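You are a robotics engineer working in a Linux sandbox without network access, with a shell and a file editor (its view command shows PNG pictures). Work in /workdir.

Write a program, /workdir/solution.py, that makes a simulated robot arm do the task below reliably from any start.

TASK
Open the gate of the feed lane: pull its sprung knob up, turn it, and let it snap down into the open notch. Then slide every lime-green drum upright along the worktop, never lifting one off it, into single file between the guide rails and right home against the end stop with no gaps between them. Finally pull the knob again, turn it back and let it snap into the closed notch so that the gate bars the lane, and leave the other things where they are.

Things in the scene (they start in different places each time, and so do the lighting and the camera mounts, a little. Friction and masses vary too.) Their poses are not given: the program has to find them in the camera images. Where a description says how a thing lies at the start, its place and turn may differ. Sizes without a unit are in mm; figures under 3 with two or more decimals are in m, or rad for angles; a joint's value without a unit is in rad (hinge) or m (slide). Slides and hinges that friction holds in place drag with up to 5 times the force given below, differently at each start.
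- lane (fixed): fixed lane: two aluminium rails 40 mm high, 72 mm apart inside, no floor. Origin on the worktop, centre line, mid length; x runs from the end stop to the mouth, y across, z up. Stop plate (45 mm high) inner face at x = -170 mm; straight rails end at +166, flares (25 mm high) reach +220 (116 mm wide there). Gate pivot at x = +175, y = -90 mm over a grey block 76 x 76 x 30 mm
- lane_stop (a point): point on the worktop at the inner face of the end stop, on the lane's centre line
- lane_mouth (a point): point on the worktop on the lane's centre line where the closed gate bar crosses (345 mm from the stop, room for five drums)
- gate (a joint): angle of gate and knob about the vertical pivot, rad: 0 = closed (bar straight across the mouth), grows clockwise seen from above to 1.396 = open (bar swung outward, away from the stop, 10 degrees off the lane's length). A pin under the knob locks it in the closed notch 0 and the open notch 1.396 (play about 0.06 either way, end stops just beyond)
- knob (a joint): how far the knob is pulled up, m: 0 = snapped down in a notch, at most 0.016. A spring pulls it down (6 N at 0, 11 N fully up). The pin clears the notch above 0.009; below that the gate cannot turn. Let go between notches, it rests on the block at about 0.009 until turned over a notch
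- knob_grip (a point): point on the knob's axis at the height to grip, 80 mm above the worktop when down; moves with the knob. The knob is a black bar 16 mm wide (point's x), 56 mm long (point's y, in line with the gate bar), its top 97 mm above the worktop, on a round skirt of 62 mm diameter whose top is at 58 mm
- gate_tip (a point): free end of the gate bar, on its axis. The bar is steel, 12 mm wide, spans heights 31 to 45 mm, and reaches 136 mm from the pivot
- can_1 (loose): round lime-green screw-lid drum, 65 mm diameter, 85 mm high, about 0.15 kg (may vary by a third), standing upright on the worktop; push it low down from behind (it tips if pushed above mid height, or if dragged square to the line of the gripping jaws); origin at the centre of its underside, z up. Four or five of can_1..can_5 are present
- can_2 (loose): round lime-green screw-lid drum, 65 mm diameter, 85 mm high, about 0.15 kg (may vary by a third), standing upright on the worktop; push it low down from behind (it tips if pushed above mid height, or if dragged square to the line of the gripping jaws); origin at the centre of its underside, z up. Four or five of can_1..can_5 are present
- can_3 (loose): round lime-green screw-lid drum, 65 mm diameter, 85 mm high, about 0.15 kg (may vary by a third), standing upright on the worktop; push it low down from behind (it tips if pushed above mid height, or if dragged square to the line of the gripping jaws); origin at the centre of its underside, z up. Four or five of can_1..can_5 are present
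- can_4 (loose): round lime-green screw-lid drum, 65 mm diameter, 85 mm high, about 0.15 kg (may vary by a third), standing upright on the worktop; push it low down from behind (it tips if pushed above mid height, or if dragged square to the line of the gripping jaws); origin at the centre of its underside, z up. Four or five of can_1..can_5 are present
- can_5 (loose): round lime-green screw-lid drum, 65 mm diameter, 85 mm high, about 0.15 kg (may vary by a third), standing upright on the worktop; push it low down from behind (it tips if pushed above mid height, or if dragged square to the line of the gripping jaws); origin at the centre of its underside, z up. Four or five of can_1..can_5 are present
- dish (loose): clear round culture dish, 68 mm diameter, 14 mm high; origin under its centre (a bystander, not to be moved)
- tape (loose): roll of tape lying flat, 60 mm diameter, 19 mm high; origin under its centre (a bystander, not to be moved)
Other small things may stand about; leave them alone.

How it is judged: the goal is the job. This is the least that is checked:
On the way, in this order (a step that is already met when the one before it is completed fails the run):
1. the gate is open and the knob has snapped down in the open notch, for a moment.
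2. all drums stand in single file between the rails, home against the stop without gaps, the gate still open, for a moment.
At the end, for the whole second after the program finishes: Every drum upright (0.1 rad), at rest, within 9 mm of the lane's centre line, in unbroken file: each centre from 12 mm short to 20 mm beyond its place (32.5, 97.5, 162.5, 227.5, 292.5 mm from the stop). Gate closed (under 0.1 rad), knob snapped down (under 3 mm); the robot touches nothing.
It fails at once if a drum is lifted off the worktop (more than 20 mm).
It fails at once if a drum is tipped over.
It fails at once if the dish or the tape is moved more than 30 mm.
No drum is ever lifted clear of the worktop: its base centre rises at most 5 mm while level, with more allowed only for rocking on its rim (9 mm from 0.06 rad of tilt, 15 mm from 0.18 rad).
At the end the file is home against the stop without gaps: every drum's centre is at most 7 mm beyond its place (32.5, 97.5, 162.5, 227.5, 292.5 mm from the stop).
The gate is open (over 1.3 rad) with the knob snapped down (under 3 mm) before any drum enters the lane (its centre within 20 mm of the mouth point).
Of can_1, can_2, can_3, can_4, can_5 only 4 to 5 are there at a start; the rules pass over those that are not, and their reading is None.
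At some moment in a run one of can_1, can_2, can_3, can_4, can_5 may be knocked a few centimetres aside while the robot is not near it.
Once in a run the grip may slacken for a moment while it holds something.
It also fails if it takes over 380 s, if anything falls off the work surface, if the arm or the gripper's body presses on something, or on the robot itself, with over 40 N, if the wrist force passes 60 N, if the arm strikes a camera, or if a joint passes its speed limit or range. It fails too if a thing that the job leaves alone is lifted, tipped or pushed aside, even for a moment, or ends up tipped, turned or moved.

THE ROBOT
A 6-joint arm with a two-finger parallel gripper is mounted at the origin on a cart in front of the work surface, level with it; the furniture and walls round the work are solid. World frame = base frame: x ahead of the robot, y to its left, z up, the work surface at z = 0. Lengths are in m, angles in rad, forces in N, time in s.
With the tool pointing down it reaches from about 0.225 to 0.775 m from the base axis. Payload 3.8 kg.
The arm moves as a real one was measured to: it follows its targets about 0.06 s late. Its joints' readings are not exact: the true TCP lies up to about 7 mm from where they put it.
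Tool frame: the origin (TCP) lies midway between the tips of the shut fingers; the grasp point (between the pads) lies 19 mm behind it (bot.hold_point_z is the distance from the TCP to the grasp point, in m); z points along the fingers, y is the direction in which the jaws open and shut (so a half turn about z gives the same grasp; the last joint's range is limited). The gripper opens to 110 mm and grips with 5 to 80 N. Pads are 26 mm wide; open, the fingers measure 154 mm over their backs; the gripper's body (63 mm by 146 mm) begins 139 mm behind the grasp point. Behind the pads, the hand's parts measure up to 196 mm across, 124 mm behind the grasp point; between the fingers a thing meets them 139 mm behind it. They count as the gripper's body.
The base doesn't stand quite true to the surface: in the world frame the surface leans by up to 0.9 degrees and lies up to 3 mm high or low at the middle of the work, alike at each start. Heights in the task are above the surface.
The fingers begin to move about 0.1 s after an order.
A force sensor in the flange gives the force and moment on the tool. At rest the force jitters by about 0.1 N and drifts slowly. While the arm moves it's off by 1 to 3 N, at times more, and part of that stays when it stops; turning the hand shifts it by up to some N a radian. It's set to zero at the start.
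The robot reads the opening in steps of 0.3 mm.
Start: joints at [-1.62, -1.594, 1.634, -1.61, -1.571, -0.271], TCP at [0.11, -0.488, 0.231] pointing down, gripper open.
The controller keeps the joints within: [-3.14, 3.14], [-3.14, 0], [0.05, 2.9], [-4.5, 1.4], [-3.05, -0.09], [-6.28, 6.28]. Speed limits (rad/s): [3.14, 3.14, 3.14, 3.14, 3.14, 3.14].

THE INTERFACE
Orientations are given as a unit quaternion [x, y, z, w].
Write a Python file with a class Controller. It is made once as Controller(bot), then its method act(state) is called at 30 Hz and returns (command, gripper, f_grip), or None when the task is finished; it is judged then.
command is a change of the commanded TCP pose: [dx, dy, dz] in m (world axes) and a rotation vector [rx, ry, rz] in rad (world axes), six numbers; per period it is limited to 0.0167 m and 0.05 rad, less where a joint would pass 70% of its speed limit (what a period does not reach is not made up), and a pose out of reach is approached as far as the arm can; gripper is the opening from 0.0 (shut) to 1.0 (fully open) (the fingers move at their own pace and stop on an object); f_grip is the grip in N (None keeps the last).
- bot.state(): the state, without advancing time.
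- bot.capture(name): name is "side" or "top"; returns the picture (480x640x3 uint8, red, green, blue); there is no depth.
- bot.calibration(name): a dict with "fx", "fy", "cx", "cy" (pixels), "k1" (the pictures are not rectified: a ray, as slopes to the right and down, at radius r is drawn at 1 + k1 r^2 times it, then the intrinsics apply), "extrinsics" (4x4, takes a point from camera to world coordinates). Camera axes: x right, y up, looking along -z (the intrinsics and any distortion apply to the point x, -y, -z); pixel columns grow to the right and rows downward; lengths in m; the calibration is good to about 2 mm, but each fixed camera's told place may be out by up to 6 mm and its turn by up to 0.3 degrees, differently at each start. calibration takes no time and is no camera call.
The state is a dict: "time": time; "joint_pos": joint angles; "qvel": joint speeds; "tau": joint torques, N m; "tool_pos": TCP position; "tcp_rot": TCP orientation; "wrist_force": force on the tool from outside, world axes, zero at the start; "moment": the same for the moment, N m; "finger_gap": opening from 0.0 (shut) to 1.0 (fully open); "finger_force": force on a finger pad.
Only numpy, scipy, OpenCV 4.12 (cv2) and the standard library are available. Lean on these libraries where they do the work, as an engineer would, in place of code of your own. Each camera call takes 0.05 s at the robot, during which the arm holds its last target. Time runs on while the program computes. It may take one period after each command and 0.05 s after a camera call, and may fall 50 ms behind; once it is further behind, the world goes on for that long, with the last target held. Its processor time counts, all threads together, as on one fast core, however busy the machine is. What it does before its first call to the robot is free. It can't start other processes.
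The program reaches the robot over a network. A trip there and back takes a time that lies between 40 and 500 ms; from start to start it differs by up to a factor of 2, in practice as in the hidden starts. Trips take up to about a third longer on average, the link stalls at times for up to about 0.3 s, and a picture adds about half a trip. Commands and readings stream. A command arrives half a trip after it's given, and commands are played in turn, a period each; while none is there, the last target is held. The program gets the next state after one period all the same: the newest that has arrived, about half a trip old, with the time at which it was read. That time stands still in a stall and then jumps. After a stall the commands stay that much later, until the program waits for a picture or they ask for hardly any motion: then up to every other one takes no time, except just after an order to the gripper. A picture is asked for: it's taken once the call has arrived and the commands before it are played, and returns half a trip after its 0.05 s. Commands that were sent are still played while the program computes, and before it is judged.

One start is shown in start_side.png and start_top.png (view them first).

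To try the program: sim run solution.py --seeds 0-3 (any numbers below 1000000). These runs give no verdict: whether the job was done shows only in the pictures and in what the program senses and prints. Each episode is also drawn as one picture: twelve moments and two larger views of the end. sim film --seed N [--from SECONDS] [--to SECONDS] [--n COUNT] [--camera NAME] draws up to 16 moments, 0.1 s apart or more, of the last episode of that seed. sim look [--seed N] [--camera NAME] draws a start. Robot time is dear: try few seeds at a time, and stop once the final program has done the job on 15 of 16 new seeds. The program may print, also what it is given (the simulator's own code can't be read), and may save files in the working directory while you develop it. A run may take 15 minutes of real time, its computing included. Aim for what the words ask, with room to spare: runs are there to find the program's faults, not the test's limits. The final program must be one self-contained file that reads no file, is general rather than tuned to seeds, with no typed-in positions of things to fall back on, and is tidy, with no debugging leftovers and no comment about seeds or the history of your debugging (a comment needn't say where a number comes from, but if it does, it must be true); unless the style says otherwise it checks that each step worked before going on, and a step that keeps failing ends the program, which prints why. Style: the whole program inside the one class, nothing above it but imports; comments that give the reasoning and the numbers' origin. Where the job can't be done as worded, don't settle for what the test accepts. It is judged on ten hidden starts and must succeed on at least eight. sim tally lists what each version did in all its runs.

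View /workdir/start_side.png

View /workdir/start_top.png

```bash
cd /workdir; ls -la; sim --help; sim run --help; sim film --help; sim look --help; nproc; python3 -c "import cv2,scipy,numpy;print(cv2.__version__,scipy.__version__,numpy.__version__)"
```

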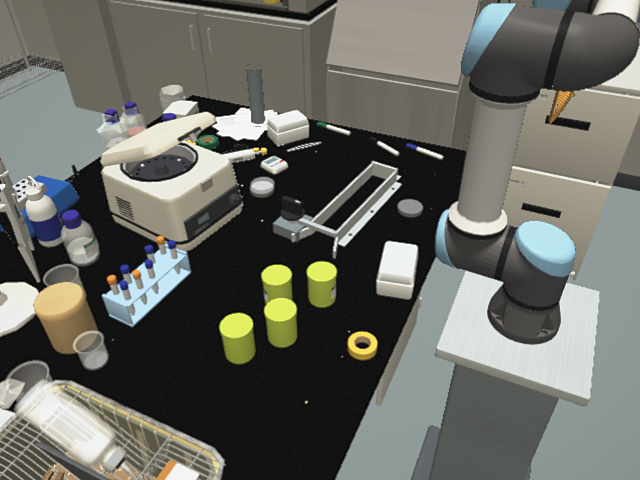

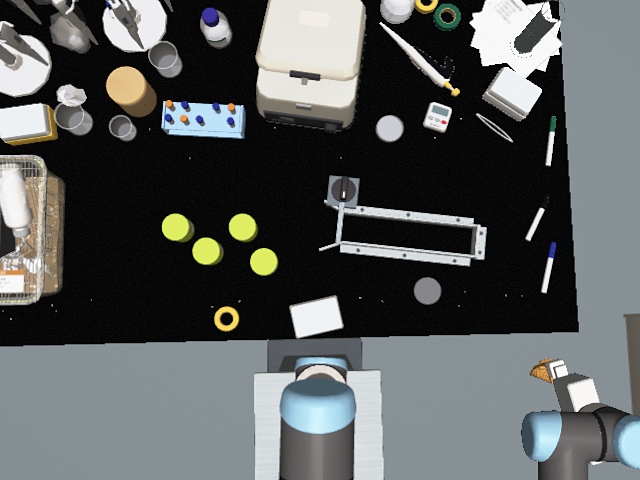

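```text
total 948
drwxr-xr-x  3 agent agent   4096 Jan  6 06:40 .
drwxr-xr-x 23 root  root    4096 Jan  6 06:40 ..
drwxr-xr-x  2 agent agent   4096 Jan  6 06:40 pics
-rw-r--r--  1 agent agent 481551 Jan  1  1970 start_side.png
-rw-r--r--  1 agent agent 472261 Jan  1  1970 start_top.png
usage: sim [-h] {run,look,film,tally} ...

positional arguments:
  {run,look,film,tally}

options:
  -h, --help            show this help message and exit
usage: sim run [-h] [--seeds SEEDS] [--film] program

positional arguments:
  program

options:
  -h, --help     show this help message and exit
  --seeds SEEDS
  --film
usage: sim film [-h] [--seed SEED] [--from START] [--to STOP] [--n N]
                [--camera CAMERA]

options:
  -h, --help       show this help message and exit
  --seed SEED
  --from START
  --to STOP
  --n N
  --camera CAMERA
usage: sim look [-h] [--seed SEED] [--camera CAMERA]

options:
  -h, --help       show this help message and exit
  --seed SEED
  --camera CAMERA
4
4.12.0 1.16.1 2.3.5
```

```bash
cd /workdir; for s in 0 1 2 3 4 5; do sim look --seed $s; done; ls pics; sim tally
```

```text
picture: /workdir/pics/look_1.png
picture: /workdir/pics/look_2.png
picture: /workdir/pics/look_3.png
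picture: /workdir/pics/look_4.png
picture: /workdir/pics/look_5.png
picture: /workdir/pics/look_6.png
look_1.png
look_2.png
look_3.png
look_4.png
look_5.png
look_6.png
no runs yet
```

```bash
cd /workdir; python3 -c "
import cv2,numpy as np
ims=[cv2.imread(f'pics/look_{i}.png') for i in range(1,7)]
print(ims[0].shape)
cv2.imwrite('m.png',np.vstack([np.hstack(ims[0:2]),np.hstack(ims[2:4]),np.hstack(ims[4:6])]) if ims[0].shape[1]<700 else np.vstack(ims[:3]))
"
```

View /workdir/m.png

```text
(480, 640, 3)
```

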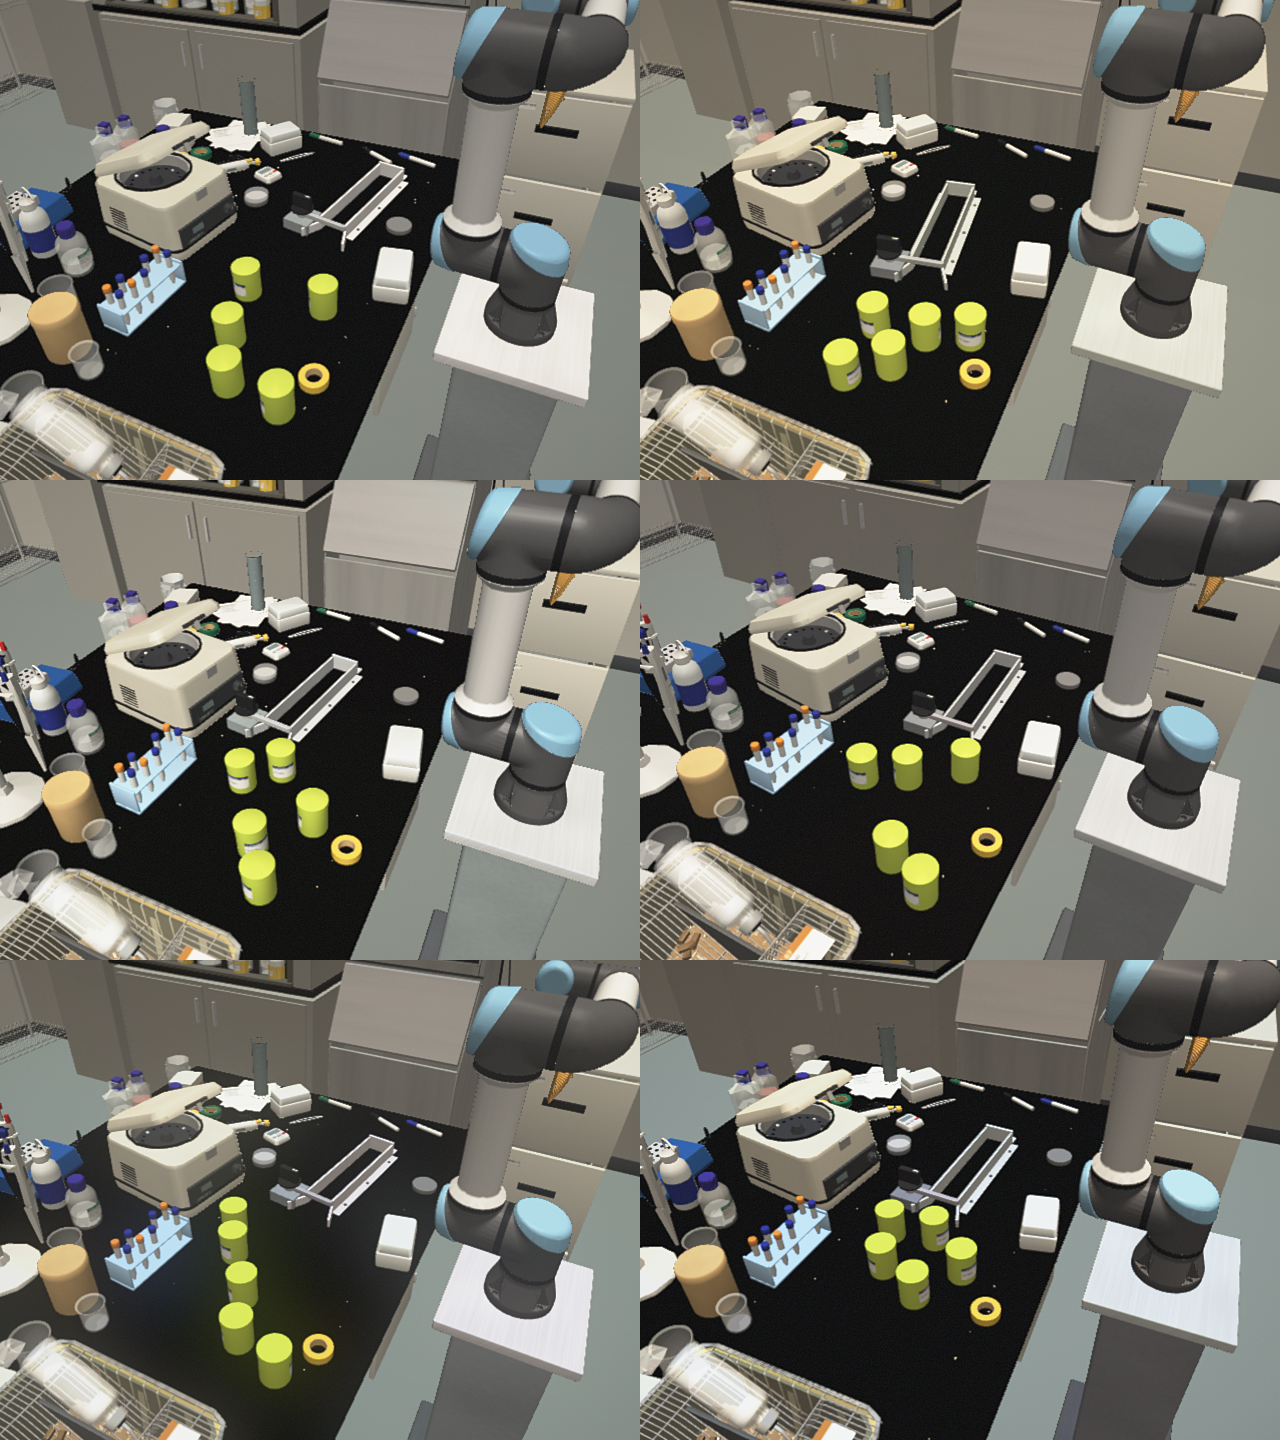

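```bash
cd /workdir; mkdir -p data; cat > grab.py <<'E'
import numpy as np, cv2, pickle, os, glob, time
class Controller:
    def __init__(s, bot):
        s.bot=bot
        d={n:(bot.capture(n),bot.calibration(n)) for n in ('top','side')}
        d['state']=bot.state()
        k=time.time_ns()
        pickle.dump(d,open(f'/workdir/data/s{k}.pkl','wb'))
        print(k,d['state'],d['top'][1],d['side'][1],bot.hold_point_z,[a for a in dir(bot) if a[0]!='_'])
    def act(s,st): return None
E
sim run grab.py --seeds 0-7; ls data pics
```

```text
seed 0: ran (1.7 s)
  peaks (forces smoothed over 0.04 s; joint_speed as a share of its limit): {'wrist_N': 0.03, 'joint_speed': 0.0}
  printed:
    1799217704282386006 {'time': 0.35, 'joint_pos': array([-1.6203  , -1.594296,  1.633824, -1.610304, -1.570788, -0.271296]), 'qvel': array([ 5.66610774e-04, -2.37086174e-04, -8.31691170e-05,  5.65062541e-04,
            2.71164735e-04, -3.65350436e-04]), 'tau': array([ -0.2601186 , -22.81973182, -24.5935451 ,  -2.78490117,
             0.06943969,  -0.04030279]), 'tool_pos': array([ 0.11000248, -0.48774123,  0.23108968]), 'tcp_rot': array([ 6.24508447e-01,  7.81018053e-01,  1.06781373e-05, -2.57019648e-06]), 'wrist_force': array([0.08944049, 0.20539973, 0.06646873]), 'moment': array([-0.00217355, -0.00480451, -0.00574681]), 'finger_force': 0.0, 'finger_gap': 0.9988235294117647} {'fx': 610.2252690927205, 'fy': 610.2252690927205, 'cx': 321.8656452312142, 'cy': 228.77596275207736, 'k1': 0.010735833025914977, 'extrinsics': array([[ 0.00266708,  0.99632957, -0.08555856,  0.3749188 ],
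           [-0.99991852,  0.00158898, -0.01266637, -0.00477981],
           [-0.01248393,  0.08558538,  0.99625263,  1.57146151],
           [ 0.        ,  0.        ,  0.        ,  1.        ]])} {'fx': 547.5767266222446, 'fy': 547.5767266222446, 'cx': 319.16385943357653, 'cy': 234.62188006831983, 'k1': 0.007134786955870453, 'extrinsics': array([[-0.91543887,  0.2363627 , -0.32573663,  0.05020951],
           [-0.40213587, -0.56953663,  0.71687849,  0.93900785],
           [-0.01607561,  0.78724882,  0.61642589,  0.89368881],
           [ 0.        ,  0.        ,  0.        ,  1.        ]])} 0.0189 ['MotionError', 'calibration', 'capture', 'hold_point_z', 'state']
seed 1: ran (1.85 s)
  peaks (forces smoothed over 0.04 s; joint_speed as a share of its limit): {'wrist_N': 0.03, 'joint_speed': 0.0}
  printed:
    1799217704211197541 {'time': 0.475, 'joint_pos': array([-1.620288, -1.594296,  1.6338  , -1.610292, -1.5708  , -0.271308]), 'qvel': array([-3.48021683e-05,  2.74872792e-04,  2.98205160e-04,  6.18959546e-04,
            4.82204647e-04, -6.02664492e-04]), 'tau': array([-1.14044338e-01, -2.28689472e+01, -2.45893890e+01, -2.85722363e+00,
            7.42694945e-03, -2.76615438e-02]), 'tool_pos': array([ 0.11000402, -0.48774417,  0.23110028]), 'tcp_rot': array([ 6.24499075e-01,  7.81025547e-01,  2.30177721e-06, -3.92540558e-06]), 'wrist_force': array([-0.01453271, -0.00714745, -0.04681827]), 'moment': array([0.002794  , 0.00217869, 0.00368809]), 'finger_force': 0.0, 'finger_gap': 0.9988235294117647} {'fx': 610.2252690927205, 'fy': 610.2252690927205, 'cx': 321.8656452312142, 'cy': 228.77596275207736, 'k1': 0.010735833025914977, 'extrinsics': array([[-0.01928657,  0.997762  , -0.06402352,  0.37468895],
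           [-0.99976477, -0.01988149, -0.00866812, -0.01540668],
           [-0.0099216 ,  0.06384128,  0.99791074,  1.56682904],
           [ 0.        ,  0.        ,  0.        ,  1.        ]])} {'fx': 547.5767266222446, 'fy': 547.5767266222446, 'cx': 319.16385943357653, 'cy': 234.62188006831983, 'k1': 0.007134786955870453, 'extrinsics': array([[-0.92270789,  0.23555129, -0.30516511,  0.06782282],
           [-0.38536714, -0.58437742,  0.71413948,  0.94367475],
           [-0.01011513,  0.77654273,  0.62998339,  0.9169354 ],
           [ 0.        ,  0.        ,  0.        ,  1.        ]])} 0.0189 ['MotionError', 'calibration', 'capture', 'hold_point_z', 'state']
seed 2: ran (1.77 s)
  peaks (forces smoothed over 0.04 s; joint_speed as a share of its limit): {'wrist_N': 0.03, 'joint_speed': 0.0}
  printed:
    1799217703981710665 {'time': 0.4083, 'joint_pos': array([-1.6203  , -1.594296,  1.633812, -1.610304, -1.5708  , -0.271296]), 'qvel': array([ 0.00047205,  0.00047563,  0.00011234,  0.00062587,  0.00030141,
           -0.00025481]), 'tau': array([-1.99796891e-01, -2.28652384e+01, -2.45677078e+01, -2.81845890e+00,
            5.69043695e-02,  2.14527328e-02]), 'tool_pos': array([ 0.10999818, -0.4877453 ,  0.23109558]), 'tcp_rot': array([ 6.24508447e-01,  7.81018053e-01,  2.30177721e-06, -3.92540558e-06]), 'wrist_force': array([-0.06174158,  0.04703811,  0.04189216]), 'moment': array([ 0.00012668, -0.00260255, -0.00049265]), 'finger_force': 0.0, 'finger_gap': 0.9988235294117647} {'fx': 610.2252690927205, 'fy': 610.2252690927205, 'cx': 321.8656452312142, 'cy': 228.77596275207736, 'k1': 0.010735833025914977, 'extrinsics': array([[-0.02938427,  0.99608888, -0.08332774,  0.36099935],
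           [-0.99938394, -0.03087712, -0.01668341, -0.02333424],
           [-0.01919108,  0.08278618,  0.99638253,  1.59560829],
           [ 0.        ,  0.        ,  0.        ,  1.        ]])} {'fx': 547.5767266222446, 'fy': 547.5767266222446, 'cx': 319.16385943357653, 'cy': 234.62188006831983, 'k1': 0.007134786955870453, 'extrinsics': array([[-0.91320107,  0.23752589, -0.33112727,  0.07289528],
           [-0.40668434, -0.5828788 ,  0.70346297,  0.93869132],
           [-0.0259164 ,  0.77706741,  0.6288836 ,  0.91194554],
           [ 0.        ,  0.        ,  0.        ,  1.        ]])} 0.0189 ['MotionError', 'calibration', 'capture', 'hold_point_z', 'state']
seed 3: ran (1.92 s)
  peaks (forces smoothed over 0.04 s; joint_speed as a share of its limit): {'wrist_N': 0.03, 'joint_speed': 0.0}
  printed:
    1799217704005941757 {'time': 0.5333, 'joint_pos': array([-1.620312, -1.594308,  1.6338  , -1.610304, -1.5708  , -0.271296]), 'qvel': array([-3.93935843e-04, -8.30190041e-05, -6.24572552e-04, -1.22318030e-04,
           -6.65829407e-04, -6.04155960e-04]), 'tau': array([-2.02620178e-01, -2.29020664e+01, -2.45830190e+01, -2.91328866e+00,
            2.76558771e-02, -1.71972524e-02]), 'tool_pos': array([ 0.10999215, -0.48775008,  0.23110726]), 'tcp_rot': array([ 6.24513133e-01,  7.81014306e-01, -7.42981055e-06,  3.09570084e-06]), 'wrist_force': array([ 0.28899291, -0.26936851, -0.08857664]), 'moment': array([ 0.00285207, -0.0025002 , -0.00285643]), 'finger_force': 0.0, 'finger_gap': 0.9988235294117647} {'fx': 610.2252690927205, 'fy': 610.2252690927205, 'cx': 321.8656452312142, 'cy': 228.77596275207736, 'k1': 0.010735833025914977, 'extrinsics': array([[-0.01250702,  0.99741927, -0.0706992 ,  0.37624286],
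           [-0.99978304, -0.01365179, -0.01573216, -0.02368912],
           [-0.01665673,  0.0704871 ,  0.99737361,  1.59049938],
           [ 0.        ,  0.        ,  0.        ,  1.        ]])} {'fx': 547.5767266222446, 'fy': 547.5767266222446, 'cx': 319.16385943357653, 'cy': 234.62188006831983, 'k1': 0.007134786955870453, 'extrinsics': array([[-0.89479306,  0.29404357, -0.33598177,  0.04984348],
           [-0.44612007, -0.5585604 ,  0.69927617,  0.9362808 ],
           [ 0.01795155,  0.77559568,  0.63097471,  0.90863879],
           [ 0.        ,  0.        ,  0.        ,  1.        ]])} 0.0189 ['MotionError', 'calibration', 'capture', 'hold_point_z', 'state']
seed 4: ran (1.75 s)
  peaks (forces smoothed over 0.04 s; joint_speed as a share of its limit): {'wrist_N': 0.03, 'joint_speed': 0.0}
  printed:
    1799217707371925165 {'time': 0.3917, 'joint_pos': array([-1.6203  , -1.594308,  1.6338  , -1.610304, -1.570788, -0.271296]), 'qvel': array([ 2.66062390e-04, -3.96491171e-04,  9.95322826e-05, -5.34533156e-05,
           -8.28634792e-05, -1.38852777e-04]), 'tau': array([ -0.21797461, -22.86356353, -24.53097202,  -2.78048472,
             0.03803301,  -0.03211856]), 'tool_pos': array([ 0.1100021 , -0.48774897,  0.23110726]), 'tcp_rot': array([ 6.24508447e-01,  7.81018053e-01, -3.91921648e-06,  7.96153001e-06]), 'wrist_force': array([-0.14137435, -0.15544429, -0.08703581]), 'moment': array([-0.00493264,  0.00263733, -0.0048454 ]), 'finger_force': 0.0, 'finger_gap': 0.9988235294117647} {'fx': 610.2252690927205, 'fy': 610.2252690927205, 'cx': 321.8656452312142, 'cy': 228.77596275207736, 'k1': 0.010735833025914977, 'extrinsics': array([[-0.03236708,  0.99556656, -0.08831532,  0.37656864],
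           [-0.99942261, -0.03315245, -0.00744012, -0.01616014],
           [-0.010335  ,  0.08802351,  0.99606478,  1.56334217],
           [ 0.        ,  0.        ,  0.        ,  1.        ]])} {'fx': 547.5767266222446, 'fy': 547.5767266222446, 'cx': 319.16385943357653, 'cy': 234.62188006831983, 'k1': 0.007134786955870453, 'extrinsics': array([[-0.90178317,  0.27825789, -0.33069573,  0.05778964],
           [-0.43185662, -0.55016061,  0.71471894,  0.94494023],
           [ 0.01694042,  0.78733465,  0.61629309,  0.91808823],
           [ 0.        ,  0.        ,  0.        ,  1.        ]])} 0.0189 ['MotionError', 'calibration', 'capture', 'hold_point_z', 'state']
seed 5: ran (1.8 s)
  peaks (forces smoothed over 0.04 s; joint_speed as a share of its limit): {'wrist_N': 0.03, 'joint_speed': 0.0}
  printed:
    1799217707553882134 {'time': 0.4333, 'joint_pos': array([-1.620312, -1.594296,  1.633788, -1.610292, -1.570788, -0.271308]), 'qvel': array([ 0.00043359,  0.00047522, -0.00142603,  0.00056646, -0.00060177,
            0.00095743]), 'tau': array([-2.29819912e-01, -2.29077158e+01, -2.46613002e+01, -2.86022538e+00,
           -8.63680439e-02, -1.24007986e-02]), 'tool_pos': array([ 0.10999619, -0.48775129,  0.23110618]), 'tcp_rot': array([6.24508447e-01, 7.81018053e-01, 9.46514700e-07, 4.45096587e-06]), 'wrist_force': array([-0.05563876,  0.06513695, -0.00759115]), 'moment': array([-0.00379008,  0.00153462,  0.00430582]), 'finger_force': 0.0, 'finger_gap': 0.9988235294117647} {'fx': 610.2252690927205, 'fy': 610.2252690927205, 'cx': 321.8656452312142, 'cy': 228.77596275207736, 'k1': 0.010735833025914977, 'extrinsics': array([[-0.02027386,  0.99535721, -0.09409034,  0.34999879],
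           [-0.99971803, -0.02134599, -0.01040217, -0.01703368],
           [-0.01236233,  0.09385291,  0.99550932,  1.59476783],
           [ 0.        ,  0.        ,  0.        ,  1.        ]])} {'fx': 547.5767266222446, 'fy': 547.5767266222446, 'cx': 319.16385943357653, 'cy': 234.62188006831983, 'k1': 0.007134786955870453, 'extrinsics': array([[-0.92116387,  0.23252509, -0.31207243,  0.07976325],
           [-0.38857191, -0.5941484 ,  0.70427236,  0.93452081],
           [-0.02165634,  0.77001283,  0.63766076,  0.90166518],
           [ 0.        ,  0.        ,  0.        ,  1.        ]])} 0.0189 ['MotionError', 'calibration', 'capture', 'hold_point_z', 'state']
seed 6: ran (1.87 s)
  peaks (forces smoothed over 0.04 s; joint_speed as a share of its limit): {'wrist_N': 0.03, 'joint_speed': 0.0}
  printed:
    1799217708763673367 {'time': 0.4917, 'joint_pos': array([-1.620312, -1.594296,  1.633788, -1.610304, -1.5708  , -0.271308]), 'qvel': array([-0.00037404,  0.00021174,  0.00059168,  0.00014518, -0.00040533,
            0.0008247 ]), 'tau': array([-2.05363121e-01, -2.27978282e+01, -2.45469680e+01, -2.87180826e+00,
           -4.16740610e-04,  4.24407212e-02]), 'tool_pos': array([ 0.1099919 , -0.48775518,  0.23110738]), 'tcp_rot': array([ 6.24508447e-01,  7.81018053e-01, -7.42982912e-06,  3.09565626e-06]), 'wrist_force': array([-0.11870052,  0.04307037, -0.24504318]), 'moment': array([-0.00135993,  0.00944757, -0.00261454]), 'finger_force': 0.0, 'finger_gap': 0.9988235294117647} {'fx': 610.2252690927205, 'fy': 610.2252690927205, 'cx': 321.8656452312142, 'cy': 228.77596275207736, 'k1': 0.010735833025914977, 'extrinsics': array([[ 0.02477438,  0.99641376, -0.08090642,  0.35788419],
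           [-0.99956937,  0.02341696, -0.01768381, -0.03492101],
           [-0.01572581,  0.08130968,  0.99656482,  1.59172156],
           [ 0.        ,  0.        ,  0.        ,  1.        ]])} {'fx': 547.5767266222446, 'fy': 547.5767266222446, 'cx': 319.16385943357653, 'cy': 234.62188006831983, 'k1': 0.007134786955870453, 'extrinsics': array([[-0.90587747,  0.2665809 , -0.32912099,  0.05287813],
           [-0.42349177, -0.58181409,  0.69436812,  0.93282535],
           [-0.00638195,  0.76839247,  0.6399471 ,  0.91899922],
           [ 0.        ,  0.        ,  0.        ,  1.        ]])} 0.0189 ['MotionError', 'calibration', 'capture', 'hold_point_z', 'state']
seed 7: ran (1.81 s)
  peaks (forces smoothed over 0.04 s; joint_speed as a share of its limit): {'wrist_N': 0.03, 'joint_speed': 0.0}
  printed:
    1799217708830880431 {'time': 0.4417, 'joint_pos': array([-1.620288, -1.594296,  1.633812, -1.610304, -1.570788, -0.271296]), 'qvel': array([ 7.92985865e-05,  6.16283092e-04,  4.10418444e-04, -3.54893331e-05,
            3.99239155e-04,  9.77207212e-04]), 'tau': array([ -0.25287823, -22.85149919, -24.55452268,  -2.83875695,
            -0.04748219,   0.0327478 ]), 'tool_pos': array([ 0.11000812, -0.48774419,  0.23109558]), 'tcp_rot': array([6.24503761e-01, 7.81021800e-01, 5.81235834e-06, 9.40344140e-07]), 'wrist_force': array([ 0.11866256,  0.03181628, -0.05361139]), 'moment': array([0.00217208, 0.0024785 , 0.00070875]), 'finger_force': 0.0, 'finger_gap': 0.9988235294117647} {'fx': 610.2252690927205, 'fy': 610.2252690927205, 'cx': 321.8656452312142, 'cy': 228.77596275207736, 'k1': 0.010735833025914977, 'extrinsics': array([[-0.01454721,  0.99751962, -0.06886936,  0.37540592],
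           [-0.99983813, -0.01378257,  0.01156506, -0.00511807],
           [ 0.01058717,  0.06902645,  0.99755865,  1.56256947],
           [ 0.        ,  0.        ,  0.        ,  1.        ]])} {'fx': 547.5767266222446, 'fy': 547.5767266222446, 'cx': 319.16385943357653, 'cy': 234.62188006831983, 'k1': 0.007134786955870453, 'extrinsics': array([[-0.90024175,  0.27815868, -0.33495156,  0.05158732],
           [-0.43522061, -0.55343191,  0.71013811,  0.91981496],
           [ 0.0121582 ,  0.7850738 ,  0.6192829 ,  0.88696892],
           [ 0.        ,  0.        ,  0.        ,  1.        ]])} 0.0189 ['MotionError', 'calibration', 'capture', 'hold_point_z', 'state']
8 run
data:
s1799217703981710665.pkl
s1799217704005941757.pkl
s1799217704211197541.pkl
s1799217704282386006.pkl
s1799217707371925165.pkl
s1799217707553882134.pkl
s1799217708763673367.pkl
s1799217708830880431.pkl

pics:
look_1.png
look_2.png
look_3.png
look_4.png
look_5.png
look_6.png
```

```bash
cd /workdir/data; mv s1799217704282386006.pkl 0.pkl; mv s1799217704211197541.pkl 1.pkl; mv s1799217703981710665.pkl 2.pkl; mv s1799217704005941757.pkl 3.pkl; mv s1799217707371925165.pkl 4.pkl; mv s1799217707553882134.pkl 5.pkl; mv s1799217708763673367.pkl 6.pkl; mv s1799217708830880431.pkl 7.pkl; cd ..
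cat > ortho.py <<'E'
import numpy as np, cv2, pickle
def proj(c,P):
    E=c['extrinsics']; q=(P-E[:3,3])@E[:3,:3]
    x=q[...,0]/-q[...,2]; y=q[...,1]/q[...,2]
    f=1+c['k1']*(x*x+y*y)
    return np.stack([c['fx']*x*f+c['cx'],c['fy']*y*f+c['cy']],-1)
def ortho(im,c,z,xr=(.15,.8),yr=(-.5,.6),res=.001):
    X,Y=np.meshgrid(np.arange(xr[1],xr[0],-res),np.arange(yr[1],yr[0],-res),indexing='ij')
    uv=proj(c,np.stack([X,Y,0*X+z],-1)).astype('f4')
    return cv2.remap(im,uv[...,0],uv[...,1],cv2.INTER_CUBIC)
if __name__=='__main__':
    o=[]
    for i in range(8):
        d=pickle.load(open(f'data/{i}.pkl','rb'))
        a=ortho(*d['top'],0.04,res=.00125)[...,::-1].copy()
        for x in np.arange(.2,.8,.1): cv2.putText(a,f'{x:.1f}',(0,int((.8-x)/.00125)),0,.4,(0,0,255))
        for y in np.arange(-.4,.6,.1): cv2.putText(a,f'|{y:.1f}',(int((.6-y)/.00125),515),0,.4,(0,0,255))
        o.append(a)
    cv2.imwrite('m.png',np.vstack([np.hstack(o[i:i+2]) for i in (0,2,4,6)]))
E
python3 ortho.py
```

View /workdir/m.png

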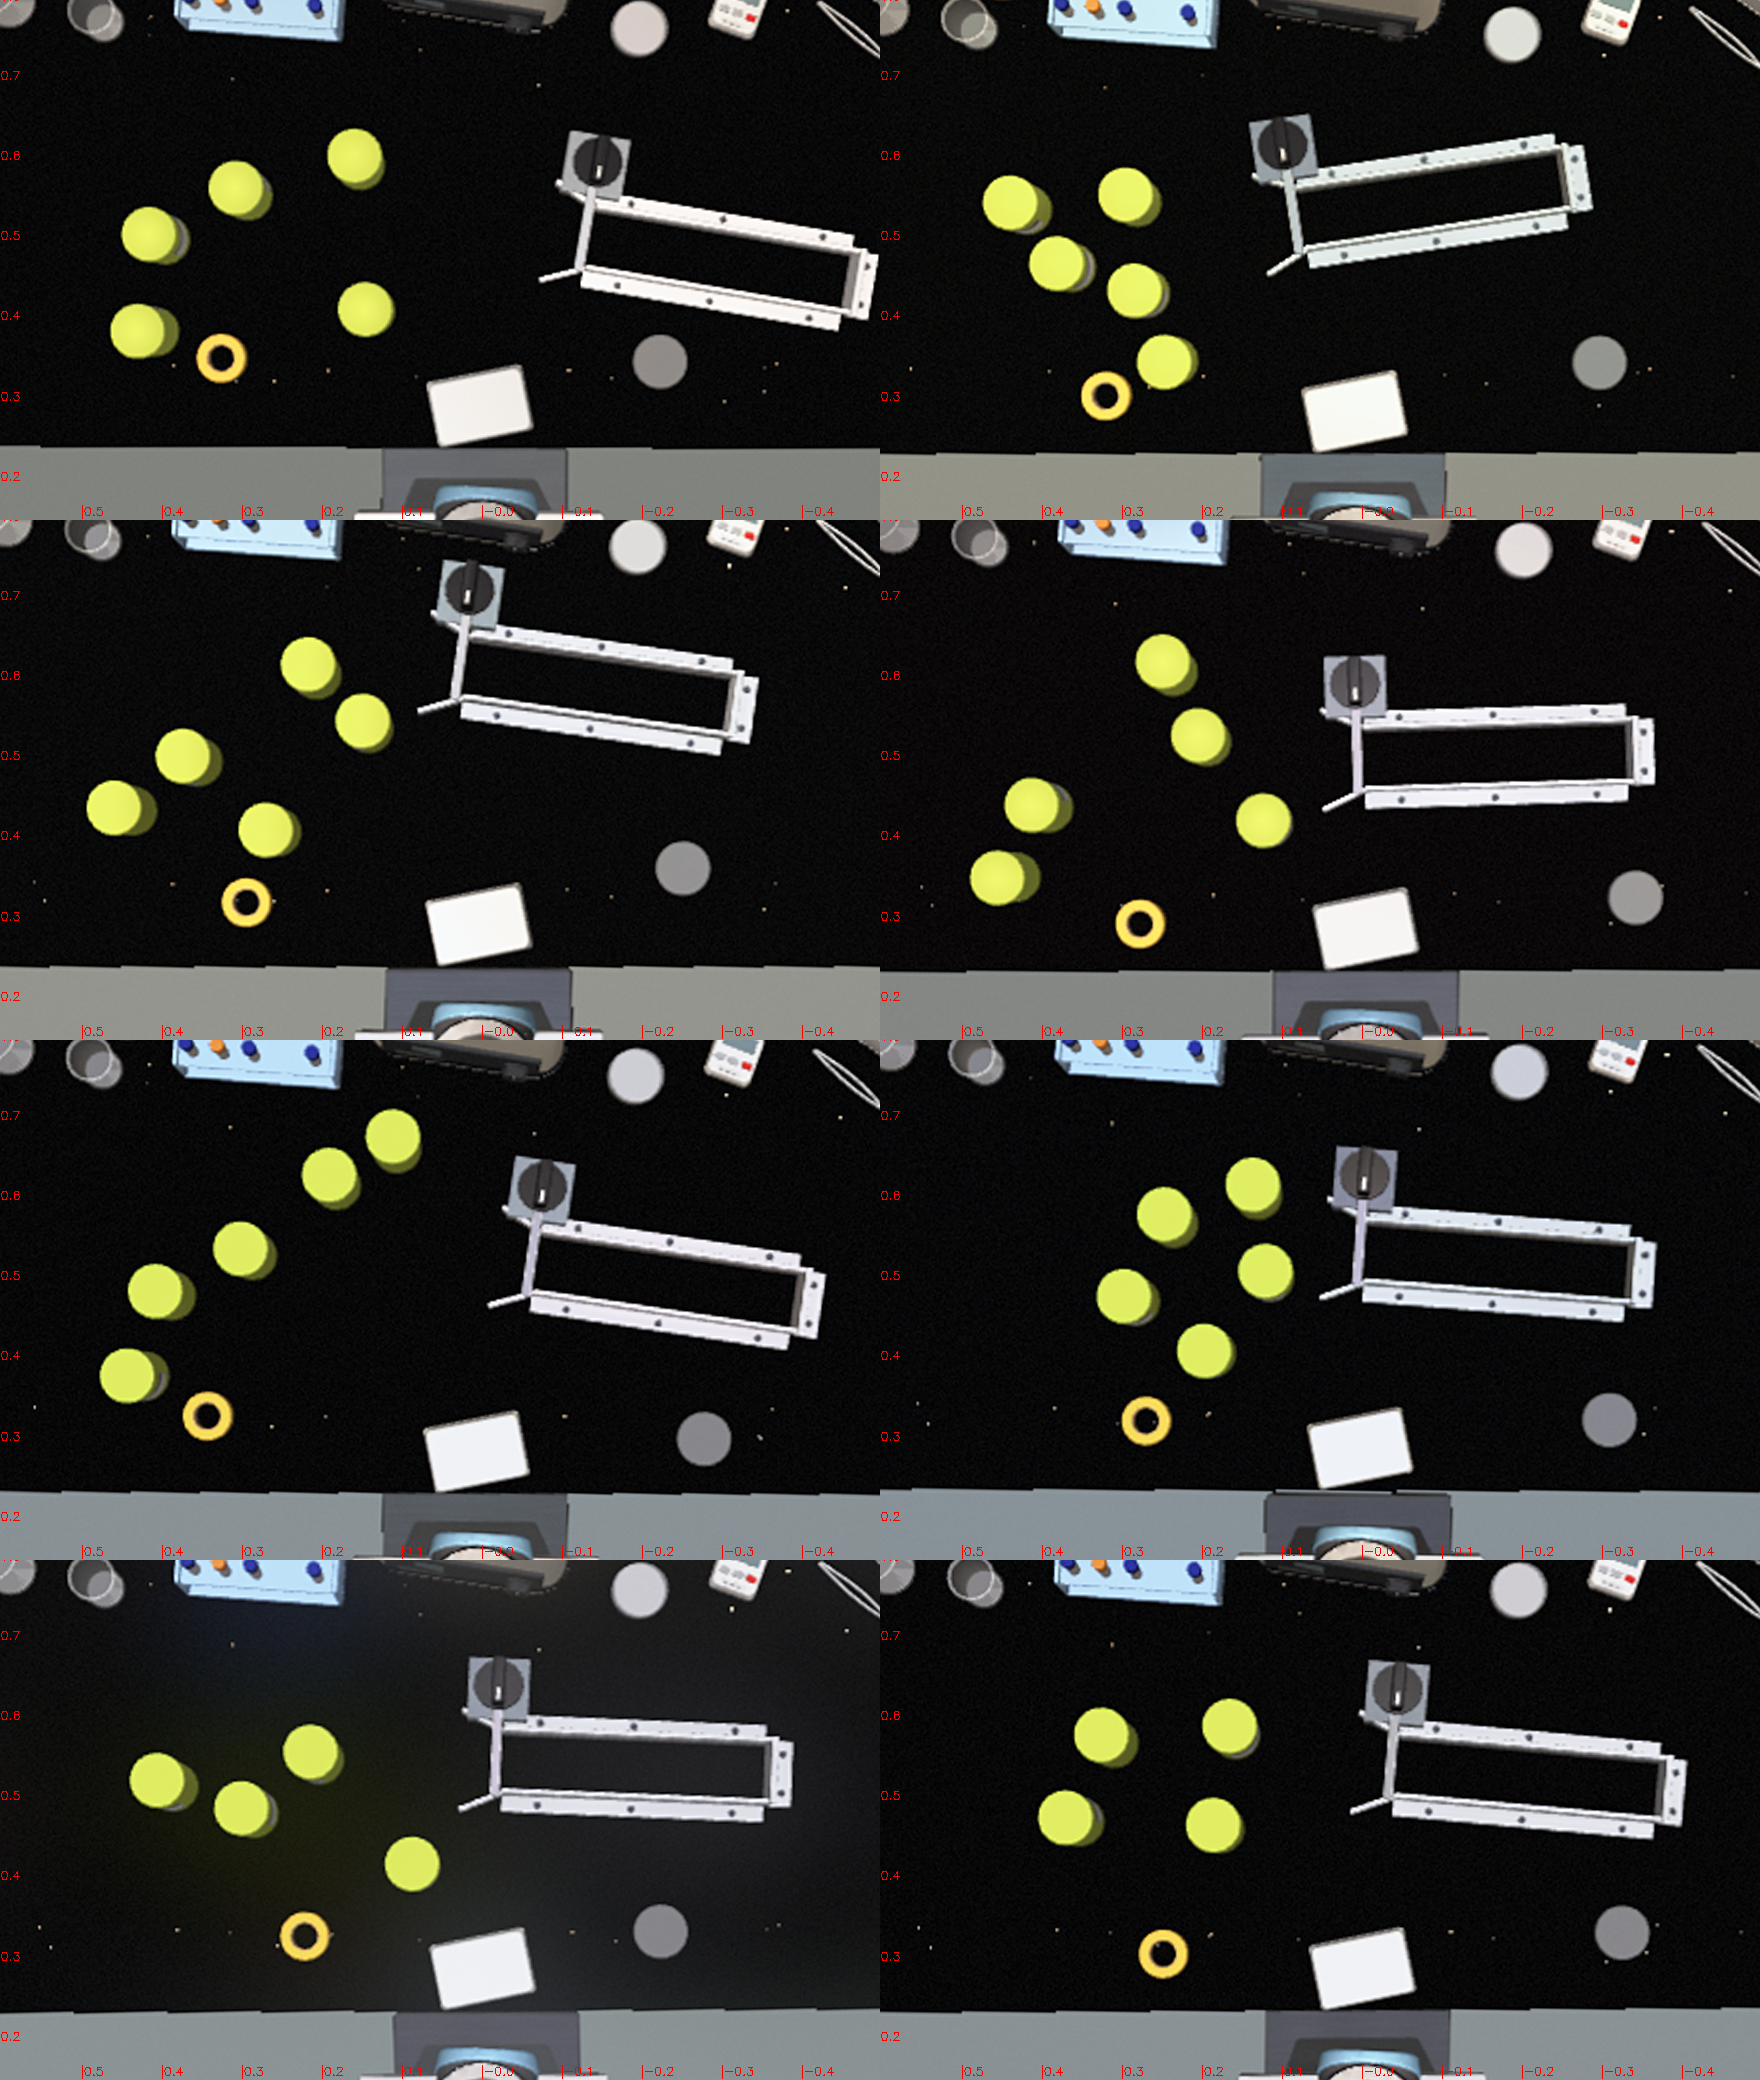

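```bash
cd /workdir; cat > grip.py <<'E'
import numpy as np, cv2, pickle
from scipy.spatial.transform import Rotation as R
class Controller:
    def __init__(s, bot):
        s.bot=bot; st=bot.state(); s.p=st['tool_pos'].copy(); s.R=R.from_quat(st['tcp_rot']); s.g=1.; s.gen=s.run(); s.out=[]
    def act(s,st):
        s.st=st; return next(s.gen,None)
    def mv(s,p,yaw,T):
        Rt=R.from_euler('z',yaw)*R.from_euler('x',np.pi)
        d=np.array(p)-s.p; r=(Rt*s.R.inv()).as_rotvec(); n=int(T*30)
        u=np.diff(.5-.5*np.cos(np.linspace(0,np.pi,n+1)))
        for k in u: yield np.r_[d*k,r*k],s.g,None
        s.p=np.array(p); s.R=Rt
    def w(s,T):
        for i in range(int(T*30)): yield np.zeros(6),s.g,None
    def snap(s):
        d={n:(s.bot.capture(n),s.bot.calibration(n)) for n in ('top','side')}; d['state']=s.bot.state(); s.out.append(d)
        print(s.p,d['state']['tool_pos'],d['state']['joint_pos'],d['state']['finger_gap'],d['state']['wrist_force'],d['state']['time'])
    def run(s):
        yield from s.mv([.45,-.15,.25],1.8,2)
        yield from s.mv([.4,.45,.25],1.2,2.5)
        yield from s.w(.6); s.snap()
        s.g=.6; yield from s.w(1); s.snap()
        s.g=0; yield from s.w(1.5); s.snap()
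        s.g=.75
        yield from s.mv([.4,.45,.25],2.8,2); yield from s.w(.6); s.snap()
        pickle.dump(s.out,open('/workdir/data/grip.pkl','wb'))
E
sim run grip.py --seeds 0
python3 -c "
import pickle,cv2,numpy as np
from ortho import *
o=pickle.load(open('data/grip.pkl','rb'))
L=[]
for d in o:
    u,v=proj(d['side'][1],d['state']['tool_pos']).astype(int)
    a=cv2.resize(d['side'][0][v-210:v+40,u-110:u+110,::-1],None,fx=2.2,fy=2.2,interpolation=cv2.INTER_CUBIC); cv2.circle(a,(242,462),3,(0,0,255),-1); L.append(a)
cv2.imwrite('m.png',np.hstack(L))
d=pickle.load(open('data/3.pkl','rb'))
a=ortho(*d['top'],0.04,(.38,.68),(-.4,.1),.0004)
b=cv2.resize(d['side'][0][150:280,240:420],(1250,903),interpolation=cv2.INTER_CUBIC)
cv2.imwrite('m2.png',np.vstack([a[:,:1250],b])[...,::-1])
"
```

View /workdir/m.png

View /workdir/m2.png

```text
seed 0: ran (13.13 s)
  peaks (forces smoothed over 0.04 s; joint_speed as a share of its limit): {'wrist_N': 0.94, 'joint_speed': 0.4}
  printed:
    [0.4  0.45 0.25] [0.39999639 0.44999841 0.24999898] [ 0.619716 -1.344792  1.308792 -1.534776 -1.5708    2.561304] 0.9988235294117647 [ 3.75276169 -2.84258058 -0.31389388] 5.4583
    [0.4  0.45 0.25] [0.40001138 0.44999179 0.24999313] [ 0.619692 -1.34478   1.308792 -1.534788 -1.5708    2.561304] 0.5992941176470589 [ 3.80491477 -2.55352669 -0.4330414 ] 6.8667
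    [0.4  0.45 0.25] [0.40001692 0.44999574 0.25001198] [ 0.619692 -1.344792  1.308768 -1.534788 -1.5708    2.561292] 0.0051221719457013575 [ 4.26872905 -2.58156383 -0.41200143] 8.775
    [0.4  0.45 0.25] [0.40001016 0.44998951 0.24999077] [ 0.619704 -1.344792  1.308816 -1.534812 -1.570824  0.961296] 0.7503981900452488 [-8.00809187 -2.55059365 -0.76535125] 11.7833
seed 0 drawn, picture: /workdir/pics/film_9_0.png
1 run
```

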